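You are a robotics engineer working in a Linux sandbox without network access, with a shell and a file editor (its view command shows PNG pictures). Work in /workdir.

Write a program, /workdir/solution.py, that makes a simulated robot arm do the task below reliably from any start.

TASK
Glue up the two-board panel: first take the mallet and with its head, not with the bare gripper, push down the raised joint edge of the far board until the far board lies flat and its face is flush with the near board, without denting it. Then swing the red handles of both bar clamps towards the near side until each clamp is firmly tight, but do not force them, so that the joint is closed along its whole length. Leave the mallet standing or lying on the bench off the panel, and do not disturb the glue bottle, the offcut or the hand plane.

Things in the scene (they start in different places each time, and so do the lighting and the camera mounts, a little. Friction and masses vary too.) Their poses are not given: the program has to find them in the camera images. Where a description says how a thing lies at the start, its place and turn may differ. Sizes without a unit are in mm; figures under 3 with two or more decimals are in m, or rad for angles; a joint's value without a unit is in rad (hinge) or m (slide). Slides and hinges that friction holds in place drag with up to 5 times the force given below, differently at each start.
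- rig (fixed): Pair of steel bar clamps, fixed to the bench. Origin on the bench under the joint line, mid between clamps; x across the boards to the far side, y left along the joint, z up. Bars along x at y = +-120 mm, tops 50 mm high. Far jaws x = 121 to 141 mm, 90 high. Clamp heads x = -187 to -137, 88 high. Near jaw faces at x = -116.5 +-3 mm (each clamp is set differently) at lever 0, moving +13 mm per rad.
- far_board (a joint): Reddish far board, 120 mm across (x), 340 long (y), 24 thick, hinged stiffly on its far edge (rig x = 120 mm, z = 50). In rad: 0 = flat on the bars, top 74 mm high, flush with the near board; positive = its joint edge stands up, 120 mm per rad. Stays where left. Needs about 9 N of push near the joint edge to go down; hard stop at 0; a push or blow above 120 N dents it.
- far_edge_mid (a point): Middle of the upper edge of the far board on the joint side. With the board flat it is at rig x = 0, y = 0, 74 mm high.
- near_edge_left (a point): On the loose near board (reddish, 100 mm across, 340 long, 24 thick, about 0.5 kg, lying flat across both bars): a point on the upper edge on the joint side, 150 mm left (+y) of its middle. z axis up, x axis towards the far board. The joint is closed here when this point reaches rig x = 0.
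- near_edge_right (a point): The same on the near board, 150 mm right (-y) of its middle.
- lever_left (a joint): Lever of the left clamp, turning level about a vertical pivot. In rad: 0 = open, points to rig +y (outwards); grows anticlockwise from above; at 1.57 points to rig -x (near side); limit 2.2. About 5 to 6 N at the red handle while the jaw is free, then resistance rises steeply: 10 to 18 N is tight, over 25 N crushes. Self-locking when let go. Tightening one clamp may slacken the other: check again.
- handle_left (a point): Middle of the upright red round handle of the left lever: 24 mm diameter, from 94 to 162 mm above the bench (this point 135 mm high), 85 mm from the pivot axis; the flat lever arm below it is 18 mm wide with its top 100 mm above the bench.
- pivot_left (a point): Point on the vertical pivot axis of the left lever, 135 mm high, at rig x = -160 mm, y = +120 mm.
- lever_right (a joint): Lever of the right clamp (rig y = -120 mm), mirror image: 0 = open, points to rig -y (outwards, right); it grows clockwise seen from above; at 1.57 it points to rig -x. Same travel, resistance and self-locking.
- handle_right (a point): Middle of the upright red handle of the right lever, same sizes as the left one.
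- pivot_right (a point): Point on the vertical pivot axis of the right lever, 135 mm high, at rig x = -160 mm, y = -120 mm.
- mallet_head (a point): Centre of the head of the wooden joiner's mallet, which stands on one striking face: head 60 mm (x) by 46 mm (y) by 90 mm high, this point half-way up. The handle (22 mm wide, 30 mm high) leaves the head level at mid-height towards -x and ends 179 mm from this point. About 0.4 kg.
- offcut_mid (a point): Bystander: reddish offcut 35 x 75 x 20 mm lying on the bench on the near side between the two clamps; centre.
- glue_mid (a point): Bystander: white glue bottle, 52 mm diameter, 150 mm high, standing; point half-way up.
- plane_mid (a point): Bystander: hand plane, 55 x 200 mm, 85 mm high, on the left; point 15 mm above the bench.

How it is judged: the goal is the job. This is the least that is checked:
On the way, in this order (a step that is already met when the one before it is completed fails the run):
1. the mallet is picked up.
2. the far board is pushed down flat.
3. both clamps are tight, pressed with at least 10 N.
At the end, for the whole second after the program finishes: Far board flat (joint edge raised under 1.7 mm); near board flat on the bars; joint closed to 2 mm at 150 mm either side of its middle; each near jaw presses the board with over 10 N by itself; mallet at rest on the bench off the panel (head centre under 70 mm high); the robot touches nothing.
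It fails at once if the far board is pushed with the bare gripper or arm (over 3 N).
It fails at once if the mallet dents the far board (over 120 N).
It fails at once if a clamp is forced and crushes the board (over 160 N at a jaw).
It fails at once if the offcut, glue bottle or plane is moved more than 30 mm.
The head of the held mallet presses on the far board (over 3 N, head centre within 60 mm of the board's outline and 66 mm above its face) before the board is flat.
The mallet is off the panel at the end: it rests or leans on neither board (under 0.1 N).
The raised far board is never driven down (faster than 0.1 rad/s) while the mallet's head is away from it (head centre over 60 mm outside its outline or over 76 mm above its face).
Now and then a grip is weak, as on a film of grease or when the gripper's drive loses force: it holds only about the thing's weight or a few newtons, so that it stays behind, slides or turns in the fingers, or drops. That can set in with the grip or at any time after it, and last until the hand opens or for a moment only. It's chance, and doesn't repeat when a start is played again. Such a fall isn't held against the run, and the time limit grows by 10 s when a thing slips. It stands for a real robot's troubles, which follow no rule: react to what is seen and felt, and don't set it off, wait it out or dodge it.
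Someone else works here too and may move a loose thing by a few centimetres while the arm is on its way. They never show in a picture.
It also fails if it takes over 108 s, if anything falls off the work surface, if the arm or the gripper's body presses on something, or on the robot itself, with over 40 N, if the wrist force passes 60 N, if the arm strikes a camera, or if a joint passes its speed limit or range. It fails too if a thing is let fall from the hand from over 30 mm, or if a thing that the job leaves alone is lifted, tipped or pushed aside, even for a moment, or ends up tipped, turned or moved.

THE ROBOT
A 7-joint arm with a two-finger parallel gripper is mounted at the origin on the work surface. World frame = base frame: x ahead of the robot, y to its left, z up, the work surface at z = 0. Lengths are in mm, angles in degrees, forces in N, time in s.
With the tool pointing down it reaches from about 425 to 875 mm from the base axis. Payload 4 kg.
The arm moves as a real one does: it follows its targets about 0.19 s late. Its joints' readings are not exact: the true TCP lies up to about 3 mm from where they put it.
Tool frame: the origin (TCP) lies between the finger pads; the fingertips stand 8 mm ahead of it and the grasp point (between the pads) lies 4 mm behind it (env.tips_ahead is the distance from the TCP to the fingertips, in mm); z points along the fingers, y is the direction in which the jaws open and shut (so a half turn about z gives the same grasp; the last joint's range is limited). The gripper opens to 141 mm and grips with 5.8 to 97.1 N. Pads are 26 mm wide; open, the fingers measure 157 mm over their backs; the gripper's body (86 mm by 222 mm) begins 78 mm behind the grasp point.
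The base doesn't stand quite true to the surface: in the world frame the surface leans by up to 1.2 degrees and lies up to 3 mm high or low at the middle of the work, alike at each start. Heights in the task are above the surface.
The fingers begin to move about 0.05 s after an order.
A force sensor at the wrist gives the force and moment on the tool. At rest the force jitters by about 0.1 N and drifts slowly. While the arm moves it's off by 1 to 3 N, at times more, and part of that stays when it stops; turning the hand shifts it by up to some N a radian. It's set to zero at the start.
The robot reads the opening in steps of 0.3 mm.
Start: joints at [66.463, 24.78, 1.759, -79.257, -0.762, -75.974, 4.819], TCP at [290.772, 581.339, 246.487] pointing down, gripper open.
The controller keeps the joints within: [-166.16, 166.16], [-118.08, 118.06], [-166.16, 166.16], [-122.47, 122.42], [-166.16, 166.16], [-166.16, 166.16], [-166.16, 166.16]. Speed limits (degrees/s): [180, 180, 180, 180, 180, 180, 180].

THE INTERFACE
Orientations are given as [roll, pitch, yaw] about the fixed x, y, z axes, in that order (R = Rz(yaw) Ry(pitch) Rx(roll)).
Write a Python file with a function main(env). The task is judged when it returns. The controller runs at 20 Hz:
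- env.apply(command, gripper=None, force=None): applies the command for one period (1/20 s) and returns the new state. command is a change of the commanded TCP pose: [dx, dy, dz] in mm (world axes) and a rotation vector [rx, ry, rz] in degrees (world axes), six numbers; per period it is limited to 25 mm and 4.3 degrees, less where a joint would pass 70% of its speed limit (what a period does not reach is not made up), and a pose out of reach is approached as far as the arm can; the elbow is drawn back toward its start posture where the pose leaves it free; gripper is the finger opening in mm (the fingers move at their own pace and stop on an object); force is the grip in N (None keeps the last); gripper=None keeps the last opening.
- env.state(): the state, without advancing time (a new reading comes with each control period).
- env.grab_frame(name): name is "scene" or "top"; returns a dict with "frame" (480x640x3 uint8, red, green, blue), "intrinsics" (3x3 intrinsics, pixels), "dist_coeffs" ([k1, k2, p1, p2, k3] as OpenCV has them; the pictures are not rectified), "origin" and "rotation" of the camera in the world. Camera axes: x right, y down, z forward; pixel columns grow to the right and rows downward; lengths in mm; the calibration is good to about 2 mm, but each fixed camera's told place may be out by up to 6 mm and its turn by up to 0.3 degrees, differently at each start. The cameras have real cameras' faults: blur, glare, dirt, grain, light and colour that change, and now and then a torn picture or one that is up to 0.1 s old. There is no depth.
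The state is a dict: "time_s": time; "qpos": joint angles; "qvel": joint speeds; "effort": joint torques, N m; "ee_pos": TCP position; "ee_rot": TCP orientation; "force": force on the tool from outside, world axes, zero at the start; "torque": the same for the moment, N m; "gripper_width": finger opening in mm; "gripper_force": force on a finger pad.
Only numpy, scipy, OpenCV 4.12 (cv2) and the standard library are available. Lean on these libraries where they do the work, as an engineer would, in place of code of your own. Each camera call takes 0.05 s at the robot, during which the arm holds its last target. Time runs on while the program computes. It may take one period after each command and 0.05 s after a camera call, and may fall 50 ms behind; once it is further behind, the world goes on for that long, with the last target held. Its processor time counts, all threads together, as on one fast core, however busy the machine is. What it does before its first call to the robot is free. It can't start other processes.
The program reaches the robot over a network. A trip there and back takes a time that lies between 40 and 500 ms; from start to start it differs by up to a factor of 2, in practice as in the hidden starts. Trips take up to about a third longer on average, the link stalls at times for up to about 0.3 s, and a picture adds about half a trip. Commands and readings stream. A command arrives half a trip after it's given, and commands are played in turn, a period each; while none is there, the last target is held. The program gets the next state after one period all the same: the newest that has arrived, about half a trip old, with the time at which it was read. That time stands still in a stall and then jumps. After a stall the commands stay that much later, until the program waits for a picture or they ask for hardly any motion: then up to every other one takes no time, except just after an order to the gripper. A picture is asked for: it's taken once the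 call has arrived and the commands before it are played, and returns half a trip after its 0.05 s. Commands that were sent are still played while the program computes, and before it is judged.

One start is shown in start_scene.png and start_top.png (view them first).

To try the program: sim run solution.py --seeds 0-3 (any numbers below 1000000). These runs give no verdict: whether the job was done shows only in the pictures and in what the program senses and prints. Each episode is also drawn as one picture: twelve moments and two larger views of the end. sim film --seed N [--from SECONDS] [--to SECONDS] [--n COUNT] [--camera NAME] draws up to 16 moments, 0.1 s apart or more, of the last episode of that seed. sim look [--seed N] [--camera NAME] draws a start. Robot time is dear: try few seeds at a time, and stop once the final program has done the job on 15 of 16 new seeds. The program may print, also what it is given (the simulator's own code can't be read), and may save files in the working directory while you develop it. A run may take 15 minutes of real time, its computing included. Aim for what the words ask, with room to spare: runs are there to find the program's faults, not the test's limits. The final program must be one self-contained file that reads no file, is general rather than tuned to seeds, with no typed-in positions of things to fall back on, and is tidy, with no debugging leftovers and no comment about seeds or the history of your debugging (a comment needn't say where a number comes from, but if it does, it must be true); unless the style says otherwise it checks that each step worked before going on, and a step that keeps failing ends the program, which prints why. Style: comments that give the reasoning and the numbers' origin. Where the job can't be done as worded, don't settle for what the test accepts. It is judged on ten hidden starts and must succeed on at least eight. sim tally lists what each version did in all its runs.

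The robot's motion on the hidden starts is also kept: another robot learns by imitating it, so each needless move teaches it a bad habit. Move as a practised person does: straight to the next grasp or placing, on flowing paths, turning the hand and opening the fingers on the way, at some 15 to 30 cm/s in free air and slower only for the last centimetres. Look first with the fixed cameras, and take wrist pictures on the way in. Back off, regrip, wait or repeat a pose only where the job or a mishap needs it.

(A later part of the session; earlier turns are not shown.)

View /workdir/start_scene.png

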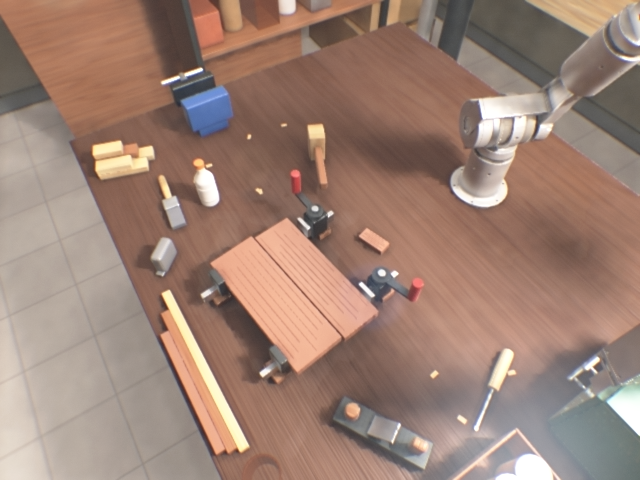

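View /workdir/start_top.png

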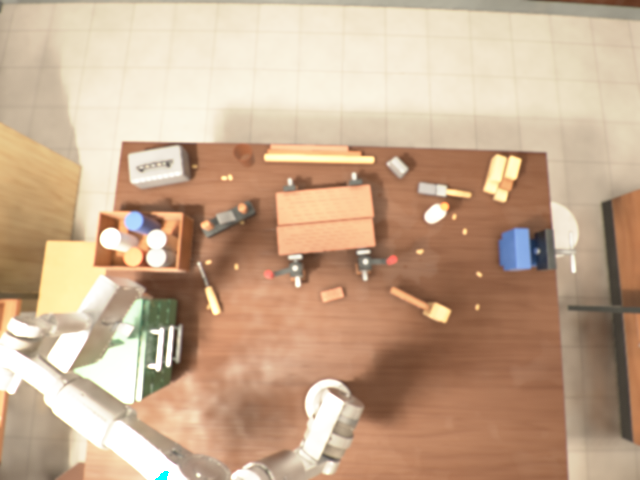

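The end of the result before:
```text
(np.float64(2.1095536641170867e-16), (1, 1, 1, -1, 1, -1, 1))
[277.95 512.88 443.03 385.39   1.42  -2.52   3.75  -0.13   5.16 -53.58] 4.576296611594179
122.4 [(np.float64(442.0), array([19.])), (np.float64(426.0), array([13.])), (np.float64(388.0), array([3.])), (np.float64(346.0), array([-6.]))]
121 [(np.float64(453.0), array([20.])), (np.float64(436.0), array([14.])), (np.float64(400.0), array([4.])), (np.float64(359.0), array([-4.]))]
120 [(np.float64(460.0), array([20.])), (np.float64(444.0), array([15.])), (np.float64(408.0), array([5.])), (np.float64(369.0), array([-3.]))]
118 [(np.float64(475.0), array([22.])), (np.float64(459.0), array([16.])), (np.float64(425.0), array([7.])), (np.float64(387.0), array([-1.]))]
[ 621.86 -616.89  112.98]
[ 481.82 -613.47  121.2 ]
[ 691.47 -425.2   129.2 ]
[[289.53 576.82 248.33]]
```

```bash
cd /workdir; cat > solution.py <<'E'
"""Glue up a two-board panel: press the far board flat with the mallet, then tighten both clamps.

Poses come from fitting the things' known outlines to the two fixed cameras. Everything that
needs more than their few millimetres of accuracy (board flat, mallet down, clamp tight) is felt
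with the wrist force sensor. Units: mm, rad, N, s. Sizes of things are the task's unless a
comment says otherwise.
"""
import itertools

import cv2
import numpy as np
from scipy.ndimage import maximum_filter
from scipy.optimize import least_squares
from scipy.spatial.transform import Rotation

cv2.setNumThreads(1)  # processor time counts, all threads together

UP = np.array([0.0, 0.0, 1.0])
LEFT, RIGHT = 1, -1  # sign of a clamp's y in the rig frame
NAME = {LEFT: "left", RIGHT: "right"}


class Mishap(Exception):
    """A step did not work, the hand holds nothing, and another try makes sense."""


class GiveUp(Exception):
    """The job cannot be finished."""


# ---------------------------------------------------------------------------- geometry

def rot(vector):
    return cv2.Rodrigues(np.asarray(vector, float))[0]


def rpy(degrees):
    return Rotation.from_euler("xyz", degrees, degrees=True).as_matrix()


def rotvec(R):
    return Rotation.from_matrix(R).as_rotvec()


def turn_between(a, b):
    """Rotation vector of the shortest turn from unit vector a to unit vector b."""
    axis = np.cross(a, b)
    sine = np.linalg.norm(axis)
    return axis * np.arctan2(sine, a @ b) / max(sine, 1e-9)


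class Pose:
    """Rigid transform: call it on points, multiply it by poses."""

    def __init__(self, p, R=np.eye(3)):
        self.p, self.R = np.array(p, float), R

    def __call__(self, points):
        return np.asarray(points, float) @ self.R.T + self.p

    def __mul__(self, other):
        return Pose(self(other.p), self.R @ other.R)

    def inv(self):
        return Pose(-self.R.T @ self.p, self.R.T)

    def shifted(self, offset):
        return Pose(self.p + offset, self.R)

    @property
    def yaw(self):
        return np.arctan2(self.R[1, 0], self.R[0, 0])


def level(x, y, yaw, z=0.0):
    return Pose([x, y, z], rot([0, 0, yaw]))


def box(xs, ys, zs):
    return np.array(list(itertools.product(xs, ys, zs)), float)


def cylinder(radius, zs):
    angles = np.radians(np.arange(0, 360, 30))
    return np.array([[radius * np.cos(a), radius * np.sin(a), z] for a in angles for z in zs])


def underside(solid):
    """Points at most 16 mm apart on the lowest face of a box."""
    low, high = solid.min(0), solid.max(0)
    xs, ys = (np.linspace(a, b, int((b - a) / 16) + 2) for a, b in zip(low[:2], high[:2]))
    return box(xs, ys, low[2:])


# Mallet, about the centre of its head.
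HEAD = box((-30, 30), (-23, 23), (-45, 45))
SHAFT = box((-179, -30), (-11, 11), (-15, 15))
STANDING = Pose([0, 0, 45])
LYING = Pose([0, 0, 23], rot([np.pi / 2, 0, 0]))

# Rig. The bright cap on each pivot and the bottle's shoulder are sized from the pictures.
PANEL_TOP = 74.0
LEVER_RADIUS = 85.0
FAR_BOARD = box((-120, 0), (-170, 170), (0, 24))  # about its hinge
NEAR_BOARD = box((-50, 50), (-170, 170), (50, 74))
PANEL_AND_JAWS = box((-120, 141), (-180, 180), (0, 90))
PIVOT_CAP = cylinder(8, (104, 108))
CLAMP_HEAD = box((-27, 27), (-27, 27), (0, 108))
LEVER_ARM = box((0, 97), (-9, 9), (90, 100))
RED_HANDLE = cylinder(12, (100, 162)) + [LEVER_RADIUS, 0, 0]
BOTTLE = np.vstack([cylinder(26, (0, 90)), cylinder(11, (118,))])
BOTTLE_ROOM = box((-26, 26), (-26, 26), (0, 150))


def lever_pose(rig, side, angle):
    """Frame on the bench under a pivot, with x along the lever."""
    return rig * level(-160, 120 * side, side * (np.pi / 2 + angle))


# Hand, in the tool frame (z along the fingers). Its body begins 78 mm behind the grasp point,
# 74 mm behind the TCP. The pictures show a small box on its -x side, allowed for here.
HAND_BODY = box((-43, 43), (-111, 111), (-170, -74))
HAND_BOX = box((-85, -43), (-20, 20), (-110, -70))
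DOWN = np.diag([1.0, -1.0, -1.0])


def hand_solids(opening):
    fingers = [box((-13, 13), (s * opening / 2, s * (opening / 2 + 8)), (-74, 8)) for s in (1, -1)]
    return [HAND_BODY, HAND_BOX] + fingers


def hand_points(opening):
    """The points of a downward hand that would meet an obstacle first."""
    return np.vstack([underside(solid @ DOWN) @ DOWN for solid in hand_solids(opening)])


def clearances(obstacles, points):
    """Least gap from points (..., n, 3) to each obstacle (pose, solid), taken as a box."""
    gaps = []
    for pose, solid in obstacles:
        local = pose.inv()(points)
        outside = np.maximum(solid.min(0) - local, local - solid.max(0))
        gaps.append(np.maximum(np.maximum(outside[..., 0], outside[..., 1]), outside[..., 2]).min(-1))
    return np.array(gaps)


# ---------------------------------------------------------------------------- vision

class View:
    """One picture with its camera model and the colour maps in which things stand out."""

    def __init__(self, shot, error=np.zeros(6), screens=()):
        self.K, self.dist = np.asarray(shot["intrinsics"]), np.asarray(shot["dist_coeffs"])
        self.told = Pose(shot["origin"], rpy(shot["rotation"]))
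        self.screens = list(screens)  # solids that may hide what is looked for
        self.correct(error)
        r, g, b = cv2.split(cv2.GaussianBlur(shot["frame"].astype(np.float32), (0, 0), 0.9))
        # Dividing by the surrounding brightness takes out exposure and uneven light.
        # r - 2g + b is large for pure red, and near zero for wood, orange and grey.
        light = cv2.blur(g, (61, 61)) + 8
        self.maps = {"light": g / light, "white": b / light,
                     "red": np.minimum(r - g, r - 2 * g + b) / light}

    def correct(self, error):
        """Move the camera from its told pose by error = (3 x mm, 3 x degrees)."""
        self.error = np.array(error)
        true = Pose(self.told.p + error[:3], self.told.R @ rot(np.radians(error[3:])))
        self.to_camera = true.inv()

    def project(self, points):
        """OpenCV's lens model; cv2.projectPoints would also build a Jacobian for each point."""
        q = self.to_camera(points)
        x, y = q[..., 0] / q[..., 2], q[..., 1] / q[..., 2]
        k1, k2, p1, p2, k3 = self.dist
        r2 = x * x + y * y
        radial = 1 + r2 * (k1 + r2 * (k2 + r2 * k3))
        u = x * radial + 2 * p1 * x * y + p2 * (r2 + 2 * x * x)
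        v = y * radial + 2 * p2 * x * y + p1 * (r2 + 2 * y * y)
        return np.stack([self.K[0, 0] * u + self.K[0, 2], self.K[1, 1] * v + self.K[1, 2]], -1)

    def sample(self, kind, pixels):
        grid = pixels.reshape(-1, pixels.shape[-2], 2).astype(np.float32)
        values = cv2.remap(self.maps[kind], grid, None, cv2.INTER_LINEAR,
                           borderMode=cv2.BORDER_REPLICATE)
        return values.reshape(pixels.shape[:-1])

    def hull(self, solid):
        """Corner indices, pixels and outward normals of a convex solid's silhouette."""
        pixels = self.project(solid)
        order = cv2.convexHull(pixels.astype(np.float32), returnPoints=False).ravel()
        pixels = pixels[order]
        sides = np.roll(pixels, -1, 0) - pixels
        lengths = np.linalg.norm(sides, axis=1) + 1e-9
        return order, pixels, lengths, np.c_[sides[:, 1], -sides[:, 0]] / lengths[:, None]

    def outline(self, solids):
        """Points every 4 px on the visible outline of a group of solids, and their normals.

        The points are given as weights on the solids' corners, so that they follow the pose.
        """
        hulls = [self.hull(solid) for solid in solids + self.screens]
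        firsts = np.cumsum([0] + [len(solid) for solid in solids])
        weights, normals, owners = [], [], []
        for k, (order, _, lengths, outward) in enumerate(hulls[:len(solids)]):
            ends = np.cumsum(lengths)
            count = max(8, int(ends[-1] / 4))
            along = (np.arange(count) + 0.5) * ends[-1] / count
            side = np.searchsorted(ends, along)
            share = (ends[side] - along) / lengths[side]
            w = np.zeros((count, firsts[-1]))
            w[np.arange(count), firsts[k] + order[side]] = share
            w[np.arange(count), firsts[k] + np.roll(order, -1)[side]] = 1 - share
            weights.append(w)
            normals.append(outward[side])
            owners.append(np.full(count, k))
        weights, normals, owners = np.vstack(weights), np.vstack(normals), np.concatenate(owners)
        probes = self.project(weights @ np.vstack(solids)) + normals
        seen = np.ones(len(probes), bool)
        for k, (_, pixels, _, outward) in enumerate(hulls):
            margin = 0 if k < len(solids) else 2  # px, for the screens' blur and pose error
            seen &= (owners == k) | ((probes @ outward.T - (outward * pixels).sum(1)).max(1) > margin)
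        if seen.sum() < 8:  # all but hidden: score the whole outline, which will match badly
            seen[:] = True
        return weights[seen], normals[seen]

    def contrast(self, kind, pixels, normals):
        """Near 1 where the map falls from inside an outline to outside, however strongly."""
        step = self.sample(kind, pixels - 1.5 * normals) - self.sample(kind, pixels + 1.5 * normals)
        return np.tanh(step / 0.2)

    def edges(self, kind, pixels, normals, reach):
        """Offset along each normal to the steepest nearby fall of the map, and a 0..1 trust."""
        offsets = np.arange(-reach - 1, reach + 1.01, 0.5)
        profile = self.sample(kind, pixels[:, None] + offsets[:, None] * normals[:, None])
        fall, offsets = profile[:, :-2] - profile[:, 2:], offsets[1:-1]
        best = (fall * np.exp(-0.5 * (offsets / (1.2 * reach)) ** 2))[:, 1:-1].argmax(1) + 1
        a, b, c = (fall[np.arange(len(fall)), best + i] for i in (-1, 0, 1))
        vertex = np.clip(0.5 * (c - a) / np.maximum(2 * b - a - c, 1e-6), -1, 1)
        return offsets[best] + 0.5 * vertex, np.clip(b / 0.08, 0, 1)


# A "shape" is a list of (map name, solids): the solids stand out in that map.

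def blobs(views, kind, height, size, count):
    """Places over the working area where the cameras show a spot of this size at this height."""
    x, y = np.meshgrid(np.arange(200, 950, 5.0), np.arange(-750, 450, 5.0))
    grid = np.dstack([x, y, np.full_like(x, height)])
    plans = [view.sample(kind, view.project(grid)) for view in views]
    spots = [cv2.GaussianBlur(p, (0, 0), size / 20) - cv2.GaussianBlur(p, (0, 0), size / 6)
             for p in plans]
    # Agreement between the cameras counts most, but one of them may be dazzled.
    strength = np.min(spots, 0) + np.mean(spots, 0)
    peaks = strength == maximum_filter(strength, 7)
    return grid[peaks][np.argsort(-strength[peaks])[:count]]


def slide(views, shape, span=0.0, step=5.0):
    """Best outline match (1 = perfect) of a shape slid level by up to span, and that shift."""
    steps = np.arange(-span, span + 0.1, step)
    shifts = box(steps, steps, [0])
    scores = []
    for view, (kind, solids) in itertools.product(views, shape):
        weights, normals = view.outline(solids)
        points = weights @ np.vstack(solids)
        moves = view.project(points.mean(0) + shifts) - view.project(points.mean(0))
        scores.append(view.contrast(kind, view.project(points) + moves[:, None], normals).mean(1))
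    scores = np.mean(scores, 0)
    return scores.max(), shifts[scores.argmax()]


def fit(views, model, start, spread, calibrate=False):
    """Refine the parameters of the shape model(parameters); returns (match, parameters).

    spread is how far each parameter may plausibly be from start. With calibrate, the cameras'
    pose errors are solved too (spread: half the task's bounds), so that both views agree.
    """
    n = len(start)
    sigma = np.r_[spread, np.tile([3, 3, 3, 0.15, 0.15, 0.15], len(views) * calibrate)]
    prior = np.r_[start, np.zeros(len(sigma) - n)]
    x = prior.copy()

    def place(x):
        for view, error in zip(views, x[n:].reshape(-1, 6)):
            view.correct(error)
        return model(x[:n])

    def residual(x, marks):
        corners = [np.vstack(solids) for _, solids in place(x)]
        misses = [trust * ((view.project(weights @ corners[k]) - seen) * normals).sum(1)
                  for view, k, weights, normals, seen, trust in marks]
        return np.concatenate(misses + [(x - prior) / sigma])

    for reach in (5, 3, 2, 2):  # px
        marks = []
        for view, (k, (kind, solids)) in itertools.product(views, enumerate(place(x))):
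            weights, normals = view.outline(solids)
            pixels = view.project(weights @ np.vstack(solids))
            offset, trust = view.edges(kind, pixels, normals, reach)
            trust /= np.hypot(1, offset / (0.4 * reach))
            marks.append((view, k, weights, normals, pixels + offset[:, None] * normals, trust))
        # The steps are small, so one linearisation serves each robust solve.
        r = residual(x, marks)
        J = np.array([(residual(x + d, marks) - r) / 1e-3 for d in np.diag(sigma * 1e-3)]).T
        x = x + sigma * least_squares(lambda d: r + J @ d, np.zeros(len(x)), lambda d: J,
                                      loss="soft_l1", f_scale=0.7, max_nfev=6).x
    return slide(views, place(x))[0], x[:n]


def rig_shape(q):
    """q: rig x, y, yaw; far board angle; near board x, y, yaw; left and right lever angles."""
    rig = level(*q[:3])
    far, near = rig * Pose([120, 0, 50], rot([0, q[3], 0])), rig * level(*q[4:7])
    levers = [lever_pose(rig, LEFT, q[7]), lever_pose(rig, RIGHT, q[8])]
    return [("light", [far(FAR_BOARD), near(NEAR_BOARD)]),
            ("light", [lever(PIVOT_CAP) for lever in levers]),
            ("red", [lever(RED_HANDLE) for lever in levers])]


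RIG_SPREAD = [30, 30, 0.1, 0.05, 6, 8, 0.03, 0.3, 0.3]


def find_rig(views):
    """Every pair of red spots as far apart as the open handles (410 mm) proposes a rig."""
    best, start = -1.0, None
    for left, right in itertools.permutations(blobs(views, "red", 135, 28, 10), 2):
        across = left - right
        if across[1] < 250 or not 375 < np.linalg.norm(across) < 435:
            continue
        for skew in np.radians(np.arange(-6, 7, 2)):  # the levers need not be equally open
            yaw = np.arctan2(-across[0], across[1]) + skew
            centre = (left + right) / 2 + rot([0, 0, yaw]) @ [172, 0, 0]
            q = np.array([centre[0], centre[1], yaw, 0.06, -56, 0, 0, 0, 0])
            score, shift = slide(views, rig_shape(q)[:2], 20, 4)
            if score > best:
                q[:2] += shift[:2]
                rig = level(*q[:3])
                q[7:] = lever_angle(rig, LEFT, left), lever_angle(rig, RIGHT, right)
                best, start = score, q
    return (0.0, None) if start is None else fit(views, rig_shape, start, RIG_SPREAD, True)


def lever_angle(rig, side, point):
    x, y, _ = lever_pose(rig, side, 0).inv()(point)
    return side * np.arctan2(y, x)


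def find_bottle(views):
    def model(q):
        return [("white", [BOTTLE + [q[0], q[1], 0]])]

    trials = []
    for spot in blobs(views, "white", 55, 60, 4):
        score, shift = slide(views, model(spot), 15)
        trials.append((score, tuple(spot + shift)))
    score, q = fit(views, model, max(trials)[1][:2], [20, 20])
    return score, level(*q, 0)


def mallet_shape(pose):
    return [("light", [pose(HEAD), pose(SHAFT)])]


def settle_mallet(views, guesses, span):
    """Slide and turn the guessed poses on their support; returns the best (match, pose)."""
    trials = []
    for guess in guesses:
        score, shift = slide(views, mallet_shape(guess), span)
        trials.append((score, guess.shifted(shift)))
    results = []
    for _, start in sorted(trials, key=lambda t: -t[0])[:3]:
        def pose(q, start=start):
            return Pose(start.p + [q[0], q[1], 0], rot([0, 0, q[2]]) @ start.R)
        score, q = fit(views, lambda q: mallet_shape(pose(q)), np.zeros(3), [20, 20, 0.2])
        results.append((score, pose(q)))
    return max(results, key=lambda r: r[0])


def find_mallet(views, rest=STANDING, floor=0.0):
    guesses = [level(spot[0], spot[1], yaw, floor) * rest
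               for spot in blobs(views, "light", floor + 1.2 * rest.p[2], 70, 8)
               for yaw in np.radians(np.arange(0, 360, 12))]
    return settle_mallet(views, guesses, 15)


# ---------------------------------------------------------------------------- motion

PERIOD = 0.05
START_TCP = [290.772, 581.339, 246.487]  # the controller's first target, as the task gives it
SPEED = 280.0  # mm/s in free air
ACCELERATION = 650.0  # mm/s^2
TURN_RATE = np.radians(68)  # 3.4 degrees a period; the controller drops what exceeds 4.3
MARGIN = 20.0  # gap kept to obstacles: about twice the worst camera error

# Fitted to logged joint readings: the shoulder is 278 mm high, the wrist 385 mm behind the TCP,
# and the elbow meets its limit when they are 465 mm apart; 20 mm more is kept.
SHOULDER, WRIST_BEHIND, WRIST_NEAREST = np.array([0, 0, 278.0]), 385.0, 485.0


def within_reach(pose):
    """Lean the hand, wrist outwards, just as far as a place close to the base needs."""
    axis = np.cross(UP, pose.p) / np.hypot(*pose.p[:2])
    R = pose.R
    for _ in range(6):
        wrist = pose.p - WRIST_BEHIND * R[:, 2] - SHOULDER
        lack = WRIST_NEAREST - np.linalg.norm(wrist)
        if lack < 0.05:
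            break
        R = rot(axis * lack / WRIST_BEHIND * 1.2) @ R
    return Pose(pose.p, R)


def coordinates(pose):
    """(x, y, z, tilt about x, tilt about y, yaw).

    Paths are interpolated in these, so the hand never turns round through the last joint's limit.
    """
    tilt = turn_between(-UP, pose.R[:, 2])
    return np.r_[pose.p, tilt[:2], Pose(pose.p, rot(-tilt) @ pose.R).yaw]


def orientations(path):
    tilts = Rotation.from_rotvec(np.c_[path[:, 3:5], np.zeros(len(path))])
    return (tilts * Rotation.from_euler("z", path[:, 5:])).as_matrix() @ DOWN


def arch(start, goal, rises, roundness, sidesteps=np.zeros((2, 3))):
    """Up, across and down with rounded corners, as rows of coordinates."""
    ends = np.array([start, goal])
    corners = ends.copy()
    corners[:, :3] += np.outer(rises, UP) + sidesteps
    leg = corners[1] - corners[0]
    cut = min(0.5, 150 * roundness / max(np.linalg.norm(leg[:3]), 1e-6))
    t = np.linspace(0, 1, 12)[:, None]
    halves = []
    for end, corner, towards in zip(ends, corners, (leg, -leg)):
        entry, leave = corner + (end - corner) * roundness, corner + towards * cut
        halves.append(np.vstack([np.linspace(end, entry, 4, endpoint=False),
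                                 (1 - t) ** 2 * entry + 2 * t * (1 - t) * corner + t ** 2 * leave,
                                 np.linspace(leave, corner + towards / 2, 9)[1:]]))
    path = np.vstack([halves[0], halves[1][::-1]])
    # Bow outwards where a straight line would pass inside the arm's upright reach.
    radii = np.hypot(path[:, 0], path[:, 1])
    bulge = max(0.0, min(radii[0], radii[-1], 425) - radii.min())
    share = np.clip((path - corners[0])[:, :2] @ leg[:2] / max(leg[:2] @ leg[:2], 1e-6), 0, 1)
    path[:, :2] *= (1 + bulge * 4 * share * (1 - share) / radii)[:, None]
    return path


def plan(start, goal, points, obstacles):
    """The lowest, roundest arch that keeps the tool-frame points clear of the obstacles."""
    start, goal = coordinates(start), coordinates(goal)

    def intrusion(way):
        path = arch(start, goal, *way)
        path = np.vstack([path[:-1:2], path[-1]])
        swept = points @ orientations(path).transpose(0, 2, 1) + path[:, None, :3]
        gaps = clearances(obstacles, swept)
        # An end may itself be closer than the margin; the gap must then grow away from it.
        wanted = [gaps[:, [i]] + 0.15 * np.linalg.norm(path[:, :3] - path[i, :3], axis=1) - 1
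                  for i in (0, -1)]
        return np.maximum(np.minimum(MARGIN, np.minimum(*wanted)) - gaps, 0).max(0).sum()

    # The lower end is left or entered from above; the higher one may need no rise at all.
    options = [[0, 25, 50, 80, 120, 170][int(a[2] < b[2] - 30):] for a, b in ((start, goal), (goal, start))]
    ways = sorted(itertools.product(itertools.product(*options), (1.0, 0.5)),
                  key=lambda way: sum(way[0]) - 60 * way[1])
    tried = []
    for way in ways:
        tried.append((intrusion(way), way))
        if tried[-1][0] == 0:
            return arch(start, goal, *way)
    # Hemmed in at one end: rise or sink there on a slant.
    rises, roundness = min(tried, key=lambda t: t[0])[1]
    for end, heading in itertools.product((0, 1), np.radians(np.arange(0, 360, 45))):
        sidesteps = np.zeros((2, 3))
        sidesteps[end] = rot([0, 0, heading]) @ [0.25 * rises[end], 0, 0]
        tried.append((intrusion((rises, roundness, sidesteps)), (rises, roundness, sidesteps)))
    return arch(start, goal, *min(tried, key=lambda t: t[0])[1])


def timed(path, end_speed, slow_for):
    """One pose a period along a path; its last slow_for mm are taken at end_speed."""
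    def lengths(path):  # turning counts as the distance covered in the same time
        steps = np.diff(path, axis=0)
        return np.maximum(np.linalg.norm(steps[:, :3], axis=1),
                          np.linalg.norm(steps[:, 3:], axis=1) * SPEED / TURN_RATE)

    def resample(at, known, path):
        return np.column_stack([np.interp(at, known, column) for column in path.T])

    known = np.r_[0, np.cumsum(lengths(path) + 1e-6)]
    s = np.linspace(0, known[-1], int(known[-1] / 3) + 5)
    path = resample(s, known, path)
    bend = np.linalg.norm(np.gradient(np.gradient(path[:, :3], s, axis=0), s, axis=0), axis=1)
    limit = np.minimum(SPEED, np.sqrt(1.5 * ACCELERATION / np.maximum(bend, 1e-6)))
    limit[s >= s[-1] - slow_for] = end_speed
    limit[0] = 0
    speed = np.sqrt((limit ** 2 + 2 * ACCELERATION * np.abs(s[:, None] - s)).min(1))
    times = np.r_[0, np.cumsum(2 * np.diff(s) / (speed[1:] + speed[:-1]))]
    path = resample(np.linspace(0, times[-1], int(times[-1] / PERIOD) + 2)[1:], times, path)
    return [Pose(row[:3], R) for row, R in zip(path, orientations(path))]


class Arm:
    def __init__(self, env):
        self.env = env
        self.history = [env.state()]
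        # At the start the arm hangs some 6 mm off its target, so the reading won't do for it.
        self.sent = Pose(START_TCP, rot([0, 0, self.pose.yaw]) @ DOWN)
        self.target = self.sent  # as wanted, before any lean for reach
        self.opening = self.width
        self.order = (None, None)
        self.stale = 0

    @property
    def pose(self):
        return Pose(self.history[-1]["ee_pos"], rpy(self.history[-1]["ee_rot"]))

    @property
    def width(self):
        return self.history[-1]["gripper_width"]

    def force(self, readings=2):
        return np.median([state["force"] for state in self.history[-readings:]], axis=0)

    def fingers(self, opening, force=None):
        """The order goes out with the next command."""
        self.opening, self.order = opening, (opening, force)

    def step(self, pose):
        sent = within_reach(pose)
        change = np.r_[sent.p - self.sent.p, np.degrees(rotvec(sent.R @ self.sent.R.T))]
        state = self.env.apply(change, *self.order)
        self.target, self.sent, self.order = pose, sent, (None, None)
        self.stale = self.stale + 1 if state["time_s"] <= self.history[-1]["time_s"] else 0
        if not self.stale:
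            self.history.append(state)

    def pace(self, speed):
        """Distance to advance by feel this period: none while a stall keeps the force unknown."""
        return speed * PERIOD if self.stale < 2 else 0.0

    def wait(self, seconds, until=lambda: False):
        end = self.history[-1]["time_s"] + seconds
        while self.history[-1]["time_s"] < end:
            self.step(self.target)
            if until():
                return True
        return False

    def follow(self, path, end_speed=0.0, slow_for=0.0, stop=lambda: False):
        """Returns whether the end was reached before stop() became true."""
        for pose in timed(path, end_speed, slow_for):
            self.step(pose)
            if stop():
                return False
        return True

    def line(self, goal, **options):
        return self.follow(np.array([coordinates(self.target), coordinates(goal)]), **options)

    def resync(self):
        """At rest in free air: if the controller dropped part of a move, count from where it is."""
        now = self.pose
        if np.linalg.norm(now.p - self.sent.p) > 5 or np.linalg.norm(rotvec(now.R @ self.sent.R.T)) > 0.04:
            before = now.p
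            self.wait(0.4)
            if np.linalg.norm(self.pose.p - before) < 1:
                self.target = self.sent = self.pose


# ---------------------------------------------------------------------------- the job

GOOD_MATCH = 0.6
GRIP = 95.0  # the push on the board passes through the pads' friction
HOVER = 45.0  # above the grasp: the fingertips are then 15 mm or more over the head
HANDLE_HEIGHT = 140.0  # TCP: pads well on the handle, fingertips 30 mm over the lever arm
HANDLE_OPEN, HANDLE_CAGE = 68.0, 28.0

# Measured force per mm of commanded advance: on a hard stop below, and on a tightening lever.
STIFFNESS_DOWN, STIFFNESS_LEVER = 4.5, 0.8


class Job:
    def __init__(self, env):
        self.env, self.arm = env, Arm(env)
        self.lookout = self.arm.target  # from the start pose the arm hides nothing
        self.errors = {"scene": np.zeros(6), "top": np.zeros(6)}
        self.held = None  # the mallet's pose in the tool frame
        self.grip_width = 0.0
        self.flat = False
        self.drag = {}

    def run(self):
        self.survey()
        self.mallet_work()
        self.clamp_work()

    # ---- looking

    def look(self, names=("scene", "top"), screens=()):
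        return [View(self.env.grab_frame(name), self.errors[name], screens) for name in names]

    def survey(self):
        for _ in range(4):
            views = self.look()
            rig_match, q = find_rig(views)
            if rig_match < GOOD_MATCH:
                continue
            mallet_match, self.mallet = find_mallet(views)
            bottle_match, self.bottle = find_bottle(views)
            if min(mallet_match, bottle_match) >= GOOD_MATCH:
                break
        else:
            raise GiveUp("the rig, the mallet or the glue bottle cannot be made out")
        self.errors = {"scene": views[0].error, "top": views[1].error}
        self.rig = level(*q[:3])
        self.angle = {LEFT: q[7], RIGHT: q[8]}
        self.home = None
        print(f"seen: rig {rig_match:.2f}, mallet {mallet_match:.2f}, bottle {bottle_match:.2f}")

    def levers(self):
        return [lever_pose(self.rig, side, angle) for side, angle in self.angle.items()]

    def obstacles(self, with_mallet=True):
        things = [(self.rig, PANEL_AND_JAWS), (self.bottle, BOTTLE_ROOM)]
        things += itertools.product(self.levers(), (CLAMP_HEAD, LEVER_ARM, RED_HANDLE))
        if with_mallet and self.held is None:
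            things += [(self.mallet, HEAD), (self.mallet, SHAFT)]
        return things

    def look_under_hand(self):
        """Someone may have moved the mallet meanwhile. The arm now blocks the top camera."""
        hand = self.arm.sent
        screens = [hand(solid) for solid in hand_solids(self.arm.opening)]
        screens += [lever(RED_HANDLE) for lever in self.levers()]
        guesses = [Pose(self.mallet.p, rot([0, 0, turn]) @ self.mallet.R)
                   for turn in np.radians(np.arange(-24, 25, 8))]
        for _ in range(2):
            match, pose = settle_mallet(self.look(["scene"], screens), guesses, 55)
            print(f"under hand {match:.2f} moved {np.round(pose.p - self.mallet.p)} {np.degrees(rotvec(pose.R @ self.mallet.R.T)[2]):.0f}")
            if match >= GOOD_MATCH:
                self.mallet = pose
                return
        raise Mishap("the mallet is not where it was")

    def search_mallet(self):
        """After a fall it may stand or lie, on the bench or on the panel."""
        self.travel(self.lookout)
        for _ in range(3):
            views = self.look()
            match, pose = max((find_mallet(views, rest, floor) for rest in (STANDING, LYING)
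                               for floor in (0, PANEL_TOP)), key=lambda found: found[0])
            print(f"search {match:.2f} {np.round(pose.p)}")
            if match >= GOOD_MATCH:
                self.mallet = pose
                return
        raise GiveUp("the mallet cannot be found again")

    # ---- moving

    def slipped(self):
        """With the mallet gone, the fingers close further."""
        return self.held is not None and self.arm.width < self.grip_width - 8

    def check_grip(self):
        if self.slipped():
            self.held = None
            raise Mishap("the mallet slipped out of the fingers")

    def travel(self, goal, end_speed=0.0, slow_for=0.0):
        arm = self.arm
        if self.held is None:
            points = hand_points(arm.opening)
        else:
            load = self.held(np.vstack([underside(HEAD), HEAD, underside(SHAFT), SHAFT]))
            points = np.vstack([hand_points(self.grip_width), load])

        def trouble():
            # The sensor reads 0 with nothing on the tool; 30 N is far above noise and load.
            return self.slipped() or np.linalg.norm(arm.force()) > 30

        for _ in range(3):
            path = plan(arm.target, goal, points, self.obstacles())
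            if arm.follow(path, end_speed, slow_for, trouble):
                return
            self.check_grip()
            print("met something on the way")
            arm.line(arm.pose.shifted(30 * UP))
            arm.wait(0.4)
        raise GiveUp("the way is blocked")

    # ---- the mallet

    def grasps(self):
        """Hand poses on the head, as (pose, width of the head there, penalty).

        The head is held, not the handle: the push then runs through the pads without a moment
        that would turn the mallet in the fingers.
        """
        mallet, half = self.mallet, HEAD.max(0)
        upright = np.abs(mallet.R[2]).argmax()
        up = mallet.R[:, upright] * np.sign(mallet.R[2, upright])
        # The fingertips reach 28 mm down the sides, and stay 5 mm over the handle where they
        # close along it (its top is 30 mm below the standing head's).
        for across, sign, tilt in itertools.product({0, 1, 2} - {upright}, (1, -1), (0, 12, -12, 24, -24)):
            along_handle = across == 0
            if along_handle and upright != 2:
                continue
            jaw = sign * mallet.R[:, across]
            R = rot(jaw * np.radians(tilt)) @ np.column_stack([np.cross(up, jaw), jaw, -up])
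            depth = 15 - abs(tilt) / 5 if along_handle else 20
            pose = Pose(mallet.p + up * (half[upright] - depth), R)
            yield pose, 2 * half[across], 0.3 * abs(tilt) + 12 * along_handle

    def choose_grasp(self):
        """The grasp with room for the hand's body, within reach, and needing little turning."""
        now = coordinates(self.arm.target)
        obstacles = self.obstacles(with_mallet=False)[1:]

        def cost(grasp):
            pose, width, penalty = grasp
            leaning, wanted = within_reach(pose), coordinates(pose)
            yaw = wanted[5]
            # The last joint stands at bearing - yaw, here and over the board.
            bearings = np.arctan2([pose.p[1], self.rig.p[1]], [pose.p[0], self.rig.p[0]])
            gap = clearances(obstacles, leaning(hand_points(width + 50))).min()
            return (penalty + 3 * max(0, MARGIN - gap) + 4 * abs(yaw - now[5]) + 2 * abs(yaw - 1)
                    + 1000 * (np.abs(bearings - yaw).max() > np.radians(145))
                    + 60 * np.linalg.norm(rotvec(leaning.R @ pose.R.T)))

        return min(self.grasps(), key=cost)[:2]

    def pick(self):
        arm = self.arm
        grasp, width = self.choose_grasp()
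        arm.fingers(min(width + 54, 140))
        self.travel(grasp.shifted(HOVER * UP))
        self.look_under_hand()
        grasp, width = self.choose_grasp()
        arm.fingers(min(width + 54, 140))
        # Centre over the head while still above it, then sink slowly enough to feel a knock.
        rest = arm.force(4)
        path = arch(coordinates(arm.target), coordinates(grasp), (0, HOVER), 0.35)
        if not arm.follow(path, 45, 30, lambda: arm.force()[2] - rest[2] > 8):
            arm.line(grasp.shifted(HOVER * UP))
            raise Mishap("a finger came down on something")
        self.close_on(width)
        # The pads square the head up to themselves; a lean about their axis stays.
        jaw, pointing = grasp.R[:, 1], arm.sent.R[:, 2]
        pointing = pointing - (pointing @ jaw) * jaw
        pointing /= np.linalg.norm(pointing)
        hand = Pose(grasp.p, np.column_stack([np.cross(jaw, pointing), jaw, pointing]))
        self.held = hand.inv() * self.mallet
        if self.home is None:
            self.home = self.mallet

    def close_on(self, width):
        arm = self.arm
        arm.fingers(0, GRIP)
        arm.wait(1.5, lambda: arm.history[-1]["gripper_force"] > 0.7 * GRIP and abs(arm.width - width) < 5)
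        if abs(arm.width - width) > 5:
            self.held = None
            arm.fingers(min(width + 54, 140))
            arm.wait(0.4)
            raise Mishap("the fingers did not close on the mallet's head")
        self.grip_width = arm.width

    def hand_for(self, place, yaw, floor, lean=np.zeros(3)):
        """Hand pose that rests the held mallet's lowest face on a floor of this height."""
        R = self.arm.target.R @ self.held.R
        upright = np.abs(R[2]).argmax()
        R = rot(turn_between(R[:, upright] * np.sign(R[2, upright]), UP)) @ R
        if yaw is not None:
            R = rot([0, 0, yaw - Pose(place, R).yaw]) @ R
        R = rot(lean) @ R
        height = floor - (HEAD @ R.T)[:, 2].min()
        return Pose([place[0], place[1], height], R) * self.held.inv()

    def flatten(self):
        arm = self.arm
        # The head goes 8 mm inside the joint edge, tipped 2 degrees towards it so that it bears
        # there, with the most leverage. Any heading clears the clamps, so it isn't turned.
        lean = -np.radians(2) * self.rig.R[:, 1]
        hand = self.hand_for(self.rig.p, None, PANEL_TOP, lean)
        overhang = -(self.rig.inv() * hand * self.held)(HEAD)[:, 0].min()
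        hand = hand.shifted(self.rig.R[:, 0] * (overhang + 8))
        self.travel(hand.shifted(36 * UP), 28)
        for _ in range(3):
            if self.press(hand.p[2]):
                self.flat = True
                return
            print("the mallet slid in the fingers: gripping it anew")
            # It stands on the board meanwhile.
            arm.fingers(self.grip_width + 24)
            arm.wait(0.3)
            arm.line(hand.shifted(4 * UP))
            self.close_on(self.grip_width)
        raise GiveUp("the far board does not go down")

    def press(self, flat_z):
        """Push down to the hard stop; False if the hand sinks past it, sliding on the mallet.

        A stiff hinge feels like the stop until it gives, and may take 5 x 9 N. So the push ends
        18 N above the force under which the board was last moving, or at 50 N if it never moved.
        """
        arm = self.arm
        rest, trace = None, []
        while True:
            self.check_grip()
            z = arm.pose.p[2]
            if z > flat_z + 30 or rest is None:
                rest = arm.force(6)[2]
            push = arm.force()[2] - rest
            trace.append((z, push))
            moving = [f for height, f in trace if height > z + 1.2 and f > 4]
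            wanted = np.clip(moving[-1] + 18, 28, 50) if len(moving) > 2 else 50
            if push > wanted - 2:
                print(f"far board on its stop: {push:.0f} N; dz {z - flat_z:.1f} drag {np.median(moving) if moving else 0:.1f}")
                # Where the stop was met tells how the mallet really sits in the hand.
                self.held = self.held.shifted(arm.target.R.T @ UP * (flat_z - z))
                arm.line(arm.target.shifted((z - arm.target.p[2] + 4) * UP), end_speed=60)
                arm.wait(0.6, lambda: arm.force()[2] - rest < 25)
                return True
            if z < flat_z - 9:
                return False
            # Slowing in proportion to the force still lacking leaves no overshoot as long as
            # the reading's delay (0.35 s, more in a stall) is well below the 0.9 s used here.
            speed = np.clip((wanted + 2 - push) / (STIFFNESS_DOWN * 0.9), 1.0, 9.0)
            if arm.target.p[2] > flat_z + 14 and push < 4:
                speed = 28
            arm.step(arm.target.shifted(-arm.pace(speed) * UP))

    def put_back(self):
        """Where it stood is known to be free, off the panel and out of the levers' way."""
        arm = self.arm
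        hand = self.hand_for(self.home.p, self.home.yaw, 0)
        self.travel(hand.shifted(24 * UP), 25)
        rest = None
        while True:
            self.check_grip()
            if arm.pose.p[2] > hand.p[2] + 20 or rest is None:
                rest = arm.force(6)[2]
            if arm.force()[2] - rest > 5:
                break
            if arm.pose.p[2] < hand.p[2] - 8:  # it is down, and a weak grip slides along it
                break
            speed = 25 if arm.target.p[2] > hand.p[2] + 4 else 10
            arm.step(arm.target.shifted(-arm.pace(speed) * UP))
        print(f"down dz {arm.pose.p[2] - hand.p[2]:.1f}")
        self.mallet, self.held = hand * self.held, None
        arm.fingers(self.grip_width + 44)
        arm.wait(1.0, lambda: arm.width > self.grip_width + 10)

    def out_of_the_way(self):
        """Whether the mallet rests on the bench, clear of the panel and of the levers' swing."""
        swing = [(lever_pose(self.rig, side, angle), solid) for side in NAME
                 for angle in np.arange(0, 1.8, 0.2) for solid in (LEVER_ARM, RED_HANDLE)]
        points = self.mallet(np.vstack([underside(HEAD), HEAD, underside(SHAFT), SHAFT]))
        return self.mallet.p[2] < 55 and clearances([(self.rig, PANEL_AND_JAWS)] + swing, points).min() > 8

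    def mallet_work(self):
        for _ in range(5):
            try:
                self.pick()
                if not self.flat:
                    self.flatten()
                self.put_back()
                return
            except Mishap as mishap:
                print(mishap)
                # Left behind at the lift-off it is still there; otherwise look for it afresh.
                offset = self.arm.pose.p - self.mallet.p
                if "slipped" not in str(mishap) or np.hypot(*offset[:2]) > 50 or self.flat:
                    self.search_mallet()
                    if self.flat and self.out_of_the_way():
                        return
        raise GiveUp("the mallet cannot be handled")

    # ---- the clamps

    def at_handle(self, side, angle):
        """Hand round a handle, its jaws opening along the swing."""
        lever = lever_pose(self.rig, side, angle)
        return lever * Pose([LEVER_RADIUS, 0, HANDLE_HEIGHT], rot([0, 0, np.pi]) @ DOWN)

    def tighten(self, side):
        """Swing a lever until it is tight; returns how far it turned.

        The fingers enclose the handle with 2 mm of play each side rather than squeezing it, so an
        error in the pivot's place loads nothing and the force along the swing is the lever's own.
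        """
        arm, start = self.arm, self.angle[side]
        arm.fingers(HANDLE_OPEN)
        self.travel(self.at_handle(side, start))
        arm.fingers(HANDLE_CAGE, GRIP)
        arm.wait(0.25)
        rest = arm.force(4)
        aim, speed, free = start, 0.0, []
        while True:
            reached = lever_angle(self.rig, side, arm.pose.p)
            pull = -side * (arm.force(3) - rest) @ lever_pose(self.rig, side, reached).R[:, 1]
            # No jaw can be tight before (116.5 - 3 - 100) / 13 = 1.04 rad.
            if start + 0.15 < reached < 0.92:
                free.append(pull)
                self.drag[side] = np.median(free)
            drag = self.drag.get(side, 5.5)
            # Nominal drag is 5.5 N and tight 10 to 18 N: aim 9 N above this lever's own drag.
            lacking = drag + 9 - pull
            if (aim > 0.95 and lacking < 1) or pull > 45:
                break
            if reached > 1.85 or (len(free) > 8 and np.median(free[-8:]) < 2):
                self.let_go(side, reached)
                raise Mishap(f"the {NAME[side]} handle is not in the fingers")
            by_feel = np.clip((lacking + 1) / (STIFFNESS_LEVER * 0.55), 3, 24)
            braking = np.sqrt(by_feel ** 2 + 2 * 300 * max(0.95 - aim, 0) * LEVER_RADIUS)
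            speed = min(speed + 400 * PERIOD, braking, 95)
            aim += arm.pace(speed) / LEVER_RADIUS
            arm.step(self.at_handle(side, aim))
        arm.wait(0.3)
        reached = lever_angle(self.rig, side, arm.pose.p)
        pull = -side * (arm.force(3) - rest) @ lever_pose(self.rig, side, reached).R[:, 1]
        self.let_go(side, reached)
        print(f"{NAME[side]} clamp: {pull:.1f} N at {reached:.3f} rad (free swing {drag:.1f} N)")
        if reached < 0.95:
            raise GiveUp(f"the {NAME[side]} lever is stuck before the joint can be closed")
        return self.angle[side] - start

    def let_go(self, side, reached):
        """The arm is sprung some 10 mm against the lever: ease back as the fingers open."""
        arm = self.arm
        self.angle[side] = reached - (arm.width - 24) / 2 / LEVER_RADIUS
        arm.fingers(HANDLE_OPEN)
        arm.line(self.at_handle(side, self.angle[side]))

    def clamp_work(self):
        # The right clamp is the nearer to the mallet. Each turn of one clamp may slacken the
        # other, so they are taken in turn until one needs hardly any more.
        for visit, side in zip(range(6), itertools.cycle((RIGHT, LEFT))):
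            turned = self.tighten(side)
            if visit >= 2 and turned < 0.06:
                break
        else:
            raise GiveUp("the clamps keep slackening")
        self.arm.line(self.arm.target.shifted(55 * UP))


def main(env):
    try:
        Job(env).run()
    except (GiveUp, Mishap) as reason:
        print("stopped:", reason)
    else:
        print("done")
E
cat > wrap.py <<'E'

import pickle as _pk, time as _t
_main=main
class _Rec:
    def __init__(s,env): s.e=env; s.log=[]; s.pics=[]; s.notes=[]; s.tips_ahead=env.tips_ahead
    def state(s): return s.e.state()
    def apply(s,c,g=None,f=None):
        r=s.e.apply(c,g,f); s.log.append(dict(r,c=np.array(c),g=g))
        if len(s.log)%100==0: s.save()
        return r
    def grab_frame(s,n):
        f=s.e.grab_frame(n); s.pics.append((len(s.log),n,f)); return f
    def save(s): pass
import builtins as _b
def main(env):
    r=_Rec(env)
    def pr(*a):
        t=r.log[-1]['time_s'] if r.log else 0
        r.notes.append((len(r.log),' '.join(map(str,a)))); _b.print('%.1f'%t,*a)
    globals()['print']=pr
    J=[]; _i=Job.__init__
    def init(s,e): J.append(s); _i(s,e)
    Job.__init__=init
    try:
        _main(r)
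        r.grab_frame('scene')
    finally:
        j=J[0]; tag='%d_%d'%tuple(j.rig.p[:2]); _b.print('tag',tag)
        _pk.dump(dict(log=r.log,pics=r.pics,notes=r.notes,rig=(j.rig.p,j.rig.R),errors=j.errors,home=None if j.home is None else (j.home.p,j.home.R),bottle=j.bottle.p,angle=j.angle),open('data/run_%s.pkl'%tag,'wb'))
E
cat > off.py <<'E'
import pickle,glob,time
from solution import *
import solution as S
np.set_printoptions(precision=1,suppress=True,linewidth=200)
class Fake:
    def __init__(s,d): s.d=d
    def state(s): return s.d['state']
    def grab_frame(s,n): return s.d['f'][n=='top']
_arch=S.arch; last=[None]
def a2(*a): last[0]=a[2:]; return _arch(*a)
S.arch=a2
for i,f in enumerate(sorted(glob.glob('data/cap_*.pkl'))):
    j=Job(Fake(pickle.load(open(f,'rb'))));t=time.time();j.survey();t0=time.time()-t
    g,w=j.choose_grasp();c=coordinates(g)
    gap=clearances(j.obstacles(False)[1:],within_reach(g)(hand_points(w+50))).min()
    out=[]
    def P(a,b,pts):
        t=time.time();p=plan(a,b,pts,j.obstacles());dt=time.time()-t
        gp=clearances(j.obstacles(),pts@orientations(p).transpose(0,2,1)+p[:,None,:3]).min()
        out.append('%s %.1f%s gap %.0f %.1fs cpu %.2f'%(last[0][0],last[0][1],'S' if len(last[0])>2 else '',gp,len(timed(p,0,0))*.05,dt))
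    P(j.arm.target,g.shifted(45*UP),hand_points(w+54))
    j.held=g.inv()*j.mallet;j.arm.target=g
    h=j.hand_for(j.rig([35,0,0]),None,74).shifted(36*UP)
    P(g,h,np.vstack([hand_points(w),j.held(np.vstack([underside(HEAD),HEAD,underside(SHAFT),SHAFT]))]))
    j.held=None
    P(g,j.at_handle(RIGHT,j.angle[RIGHT]),hand_points(68))
    j.angle[RIGHT]=1.3
    P(j.at_handle(RIGHT,1.3),j.at_handle(LEFT,j.angle[LEFT]),hand_points(68))
    print(i,'%.2f'%t0,j.bottle.p[:2],w,np.degrees(c[3:]),'gap %.0f'%gap,' | '.join(out))
E
OMP_NUM_THREADS=1 python3 off.py | paste - -
```

```text
seen: rig 0.95, mallet 0.93, bottle 0.99	0 0.39 [ 647.9 -406.2] 60.0 [ 0.  -0.  -5.5] gap 67 (0, 80) 1.0 gap 27 4.1s cpu 0.01 | (120, 0) 1.0 gap 20 2.4s cpu 0.02 | (120, 120) 1.0 gap 3 2.4s cpu 0.05 | (80, 80) 0.5 gap 21 2.4s cpu 0.05
seen: rig 0.90, mallet 0.89, bottle 0.92	1 0.44 [ 694.1 -416.9] 46.0 [  0.   -0.  -10.8] gap 29 (0, 80) 1.0 gap 24 3.8s cpu 0.01 | (50, 170) 1.0 gap 20 2.8s cpu 0.05 | (170, 80) 1.0 gap 10 2.4s cpu 0.06 | (80, 80) 0.5 gap 21 2.5s cpu 0.05
seen: rig 0.93, mallet 0.92, bottle 0.97	2 0.33 [ 642.5 -352.5] 46.0 [  0.   -0.  -68.1] gap 48 (25, 50) 1.0 gap 16 4.0s cpu 0.01 | (170, 0) 1.0 gap 20 2.8s cpu 0.03 | (170, 120) 1.0 gap 10 3.2s cpu 0.05 | (80, 80) 0.5 gap 21 2.5s cpu 0.04
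seen: rig 0.91, mallet 0.95, bottle 0.99	3 0.34 [ 718.4 -406.1] 60.0 [ 0.  -0.  56.4] gap 31 (0, 25) 1.0 gap 26 3.6s cpu 0.00 | (170, 170) 0.5 gap 19 3.1s cpu 0.06 | (120, 80) 1.0 gap 4 1.6s cpu 0.04 | (80, 80) 0.5 gap 21 2.4s cpu 0.04
seen: rig 0.94, mallet 0.94, bottle 0.97	4 0.34 [ 698.7 -346. ] 46.0 [  0.   -0.  -68.9] gap 45 (0, 25) 1.0 gap 26 3.9s cpu 0.00 | (170, 120) 1.0 gap 20 3.2s cpu 0.07 | (170, 120) 1.0 gap 10 3.2s cpu 0.06 | (80, 80) 0.5 gap 21 2.5s cpu 0.05
seen: rig 0.92, mallet 0.96, bottle 0.97	5 0.36 [ 662.2 -365.2] 46.0 [ 0.  -0.  30.2] gap 155 (0, 25) 1.0 gap 18 4.5s cpu 0.00 | (170, 0) 1.0 gap 20 3.6s cpu 0.04 | (170, 0) 1.0 gap 10 2.7s cpu 0.04 | (80, 80) 0.5 gap 21 2.5s cpu 0.05
seen: rig 0.95, mallet 0.88, bottle 0.99	6 0.40 [ 723.1 -377.9] 46.0 [  0.   -0.  -45.3] gap 88 (0, 50) 1.0 gap 12 3.8s cpu 0.00 | (120, 0) 1.0 gap 20 2.5s cpu 0.02 | (170, 120) 1.0 gap 10 2.9s cpu 0.06 | (80, 80) 0.5 gap 21 2.5s cpu 0.05
seen: rig 0.91, mallet 0.92, bottle 0.95	7 0.40 [ 661.9 -347. ] 46.0 [ 0.  -0.  79.4] gap 21 (0, 25) 1.0 gap 22 3.8s cpu 0.00 | (120, 0) 0.5 gap 20 2.5s cpu 0.03 | (170, 120) 1.0 gap 11 2.1s cpu 0.06 | (80, 80) 0.5 gap 21 2.6s cpu 0.04
seen: rig 0.79, mallet 0.93, bottle 0.91	8 0.37 [ 684.4 -425.1] 46.0 [ 11.7 -21.   29.1] gap 25 (0, 80) 0.5 gap 23 4.2s cpu 0.02 | (170, 50) 1.0 gap 12 2.5s cpu 0.05 | (170, 80) 1.0 gap 11 2.0s cpu 0.05 | (80, 80) 0.5 gap 21 2.5s cpu 0.05
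seen: rig 0.89, mallet 0.91, bottle 0.96	9 0.38 [ 684.6 -390.6] 60.0 [-5.8 10.5 28.8] gap 34 (0, 25) 1.0 gap 20 3.7s cpu 0.00 | (170, 50) 1.0 gap 20 2.5s cpu 0.06 | (120, 120) 1.0 gap 4 2.0s cpu 0.05 | (80, 80) 0.5 gap 21 2.5s cpu 0.05
seen: rig 0.91, mallet 0.94, bottle 0.97	10 0.41 [ 654.2 -389.4] 60.0 [ 0. -0. 58.] gap 69 (0, 80) 1.0 gap 27 3.9s cpu 0.01 | (170, 120) 1.0 gap 16 3.0s cpu 0.07 | (120, 120) 1.0 gap 4 1.9s cpu 0.05 | (80, 80) 0.5 gap 21 2.5s cpu 0.05
seen: rig 0.93, mallet 0.84, bottle 0.98	11 0.40 [ 647.4 -399.1] 46.0 [ 0.  -0.  88.3] gap 103 (25, 50) 1.0 gap 17 4.2s cpu 0.01 | (170, 170) 1.0S gap 15 3.3s cpu 0.11 | (170, 0) 1.0 gap 11 1.8s cpu 0.04 | (80, 80) 0.5 gap 21 2.6s cpu 0.06
seen: rig 0.93, mallet 0.92, bottle 0.95	12 0.42 [ 664.2 -339.5] 46.0 [  0.   -0.  -61.9] gap 92 (0, 25) 1.0 gap 23 4.0s cpu 0.00 | (170, 120) 1.0 gap 20 3.4s cpu 0.08 | (170, 120) 1.0 gap 10 3.2s cpu 0.07 | (80, 80) 0.5 gap 21 2.5s cpu 0.05
seen: rig 0.92, mallet 0.97, bottle 0.97	13 0.36 [ 656.3 -425.7] 46.0 [ 0.  -0.   0.9] gap 177 (0, 50) 1.0 gap 22 4.2s cpu 0.00 | (25, 120) 1.0 gap 18 3.2s cpu 0.03 | (170, 120) 1.0 gap 10 2.7s cpu 0.07 | (80, 80) 0.5 gap 21 2.5s cpu 0.06
seen: rig 0.87, mallet 0.91, bottle 0.96	14 0.39 [ 642.9 -418.4] 46.0 [  0.   -0.  -74.8] gap 186 (0, 50) 1.0 gap 22 4.2s cpu 0.00 | (170, 25) 0.5 gap 8 3.5s cpu 0.06 | (170, 120) 1.0 gap 10 3.4s cpu 0.07 | (80, 80) 0.5 gap 21 2.6s cpu 0.06
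seen: rig 0.92, mallet 0.88, bottle 0.96	15 0.38 [ 707.1 -353.7] 46.0 [ 0.  -0.  92.5] gap 27 (0, 25) 1.0 gap 23 3.7s cpu 0.00 | (170, 170) 0.5S gap 18 3.2s cpu 0.09 | (170, 50) 1.0 gap 11 1.6s cpu 0.05 | (80, 80) 0.5 gap 21 2.5s cpu 0.05
seen: rig 0.91, mallet 0.88, bottle 0.97	16 0.43 [ 642.2 -429. ] 60.0 [ 0.  -0.  43.1] gap 46 (0, 80) 1.0 gap 27 4.0s cpu 0.01 | (170, 120) 0.5 gap 19 3.0s cpu 0.08 | (120, 120) 1.0 gap 4 1.9s cpu 0.06 | (80, 80) 0.5 gap 21 2.5s cpu 0.06
seen: rig 0.83, mallet 0.90, bottle 0.95	17 0.41 [ 670.4 -360.6] 46.0 [ 0.  -0.  99.7] gap 58 (0, 25) 1.0 gap 22 3.4s cpu 0.00 | (120, 0) 1.0 gap 20 2.2s cpu 0.02 | (170, 80) 1.0 gap 11 1.9s cpu 0.06 | (80, 80) 0.5 gap 21 2.5s cpu 0.05
seen: rig 0.93, mallet 0.78, bottle 0.97	18 0.37 [ 687.8 -359.7] 46.0 [  0.   -0.  -15.7] gap 35 (0, 80) 1.0 gap 27 3.9s cpu 0.01 | (170, 50) 1.0 gap 14 2.4s cpu 0.05 | (170, 120) 1.0 gap 11 2.6s cpu 0.06 | (80, 80) 0.5 gap 21 2.5s cpu 0.05
seen: rig 0.93, mallet 0.90, bottle 0.97	19 0.36 [ 648.6 -386.3] 60.0 [ 0.  -0.  45.5] gap 23 (0, 80) 1.0 gap 27 4.0s cpu 0.01 | (170, 170) 0.5 gap 19 3.1s cpu 0.06 | (120, 80) 1.0 gap 4 1.6s cpu 0.04 | (80, 80) 0.5 gap 21 2.5s cpu 0.04
seen: rig 0.87, mallet 0.90, bottle 0.92	20 0.36 [ 695.9 -394.2] 46.0 [ 0.  -0.  -2.3] gap 35 (0, 25) 1.0 gap 24 4.0s cpu 0.00 | (170, 25) 1.0 gap 20 2.4s cpu 0.04 | (170, 120) 1.0 gap 10 2.5s cpu 0.06 | (80, 80) 0.5 gap 21 2.4s cpu 0.05
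seen: rig 0.92, mallet 0.93, bottle 0.99	21 0.35 [ 691.9 -379.8] 46.0 [  0.   -0.  -22.1] gap 34 (0, 80) 1.0 gap 24 3.9s cpu 0.01 | (120, 0) 1.0 gap 20 2.3s cpu 0.02 | (170, 80) 1.0 gap 10 2.6s cpu 0.05 | (80, 80) 0.5 gap 21 2.6s cpu 0.05
seen: rig 0.89, mallet 0.83, bottle 0.98	22 0.41 [ 686.8 -417.4] 46.0 [ 0.  -0.  90.6] gap 157 (25, 50) 1.0 gap 22 3.9s cpu 0.01 | (120, 170) 1.0 gap 20 3.4s cpu 0.07 | (170, 120) 1.0 gap 11 2.4s cpu 0.06 | (80, 80) 0.5 gap 21 2.6s cpu 0.04
seen: rig 0.94, mallet 0.88, bottle 0.99	23 0.40 [ 687.  -389.3] 46.0 [ 21.1 -11.5  61.5] gap 30 (0, 120) 1.0 gap 22 4.1s cpu 0.02 | (120, 25) 1.0 gap 17 2.1s cpu 0.03 | (170, 80) 1.0 gap 11 1.8s cpu 0.05 | (80, 80) 0.5 gap 21 2.4s cpu 0.04
seen: rig 0.97, mallet 0.96, bottle 0.97	24 0.37 [ 706.  -374.3] 46.0 [ 0. -0. 76.] gap 141 (0, 25) 1.0 gap 26 4.0s cpu 0.00 | (120, 0) 1.0S gap 19 2.5s cpu 0.09 | (170, 0) 1.0 gap 11 1.9s cpu 0.04 | (80, 80) 0.5 gap 21 2.6s cpu 0.05
seen: rig 0.91, mallet 0.87, bottle 0.96	25 0.37 [ 662.9 -382.6] 60.0 [ 0. -0. 24.] gap 50 (0, 80) 1.0 gap 27 3.8s cpu 0.01 | (170, 120) 0.5 gap 19 3.0s cpu 0.07 | (120, 120) 1.0 gap 4 2.1s cpu 0.05 | (80, 80) 0.5 gap 21 2.4s cpu 0.05
seen: rig 0.93, mallet 0.97, bottle 0.97	26 0.41 [ 699.6 -346.6] 46.0 [22.8 -7.4 72. ] gap 26 (0, 80) 0.5 gap 20 3.7s cpu 0.02 | (120, 25) 1.0 gap 17 2.0s cpu 0.03 | (170, 120) 1.0 gap 11 1.9s cpu 0.06 | (80, 80) 0.5 gap 21 2.5s cpu 0.05
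seen: rig 0.87, mallet 0.90, bottle 0.93	27 0.37 [ 679.  -370.1] 46.0 [ 0.  -0.  70.6] gap 75 (0, 50) 1.0 gap 17 4.5s cpu 0.00 | (50, 50) 1.0 gap 18 2.6s cpu 0.01 | (170, 80) 1.0 gap 11 2.2s cpu 0.05 | (80, 80) 0.5 gap 21 2.5s cpu 0.05
seen: rig 0.89, mallet 0.81, bottle 0.96	28 0.37 [ 631.9 -377.9] 46.0 [  1.8 -11.9   8.7] gap 24 (0, 25) 1.0 gap 23 3.7s cpu 0.00 | (170, 50) 1.0 gap 20 2.2s cpu 0.05 | (170, 120) 1.0 gap 10 2.3s cpu 0.06 | (80, 80) 0.5 gap 21 2.5s cpu 0.05
seen: rig 0.92, mallet 0.92, bottle 0.97	29 0.42 [ 634.2 -432. ] 60.0 [ 11.8   2.1 100.3] gap 31 (0, 80) 1.0 gap 21 3.9s cpu 0.01 | (120, 25) 1.0 gap 17 2.0s cpu 0.03 | (120, 120) 1.0 gap 4 1.7s cpu 0.06 | (80, 80) 0.5 gap 21 2.5s cpu 0.05
seen: rig 0.93, mallet 0.86, bottle 0.96	30 0.40 [ 654.9 -362.9] 46.0 [-12.    0.9  85.5] gap 20 (0, 25) 1.0 gap 16 3.8s cpu 0.00 | (170, 25) 0.5 gap 20 2.1s cpu 0.05 | (170, 120) 1.0 gap 10 2.1s cpu 0.06 | (80, 80) 0.5 gap 22 2.4s cpu 0.05
seen: rig 0.95, mallet 0.88, bottle 0.99	31 0.44 [ 704.7 -416.1] 46.0 [ 0.  -0.  94.7] gap 112 (0, 25) 1.0 gap 17 4.0s cpu 0.00 | (50, 50) 1.0 gap 18 2.5s cpu 0.01 | (170, 80) 1.0 gap 11 2.2s cpu 0.06 | (80, 80) 0.5 gap 21 2.5s cpu 0.05
```

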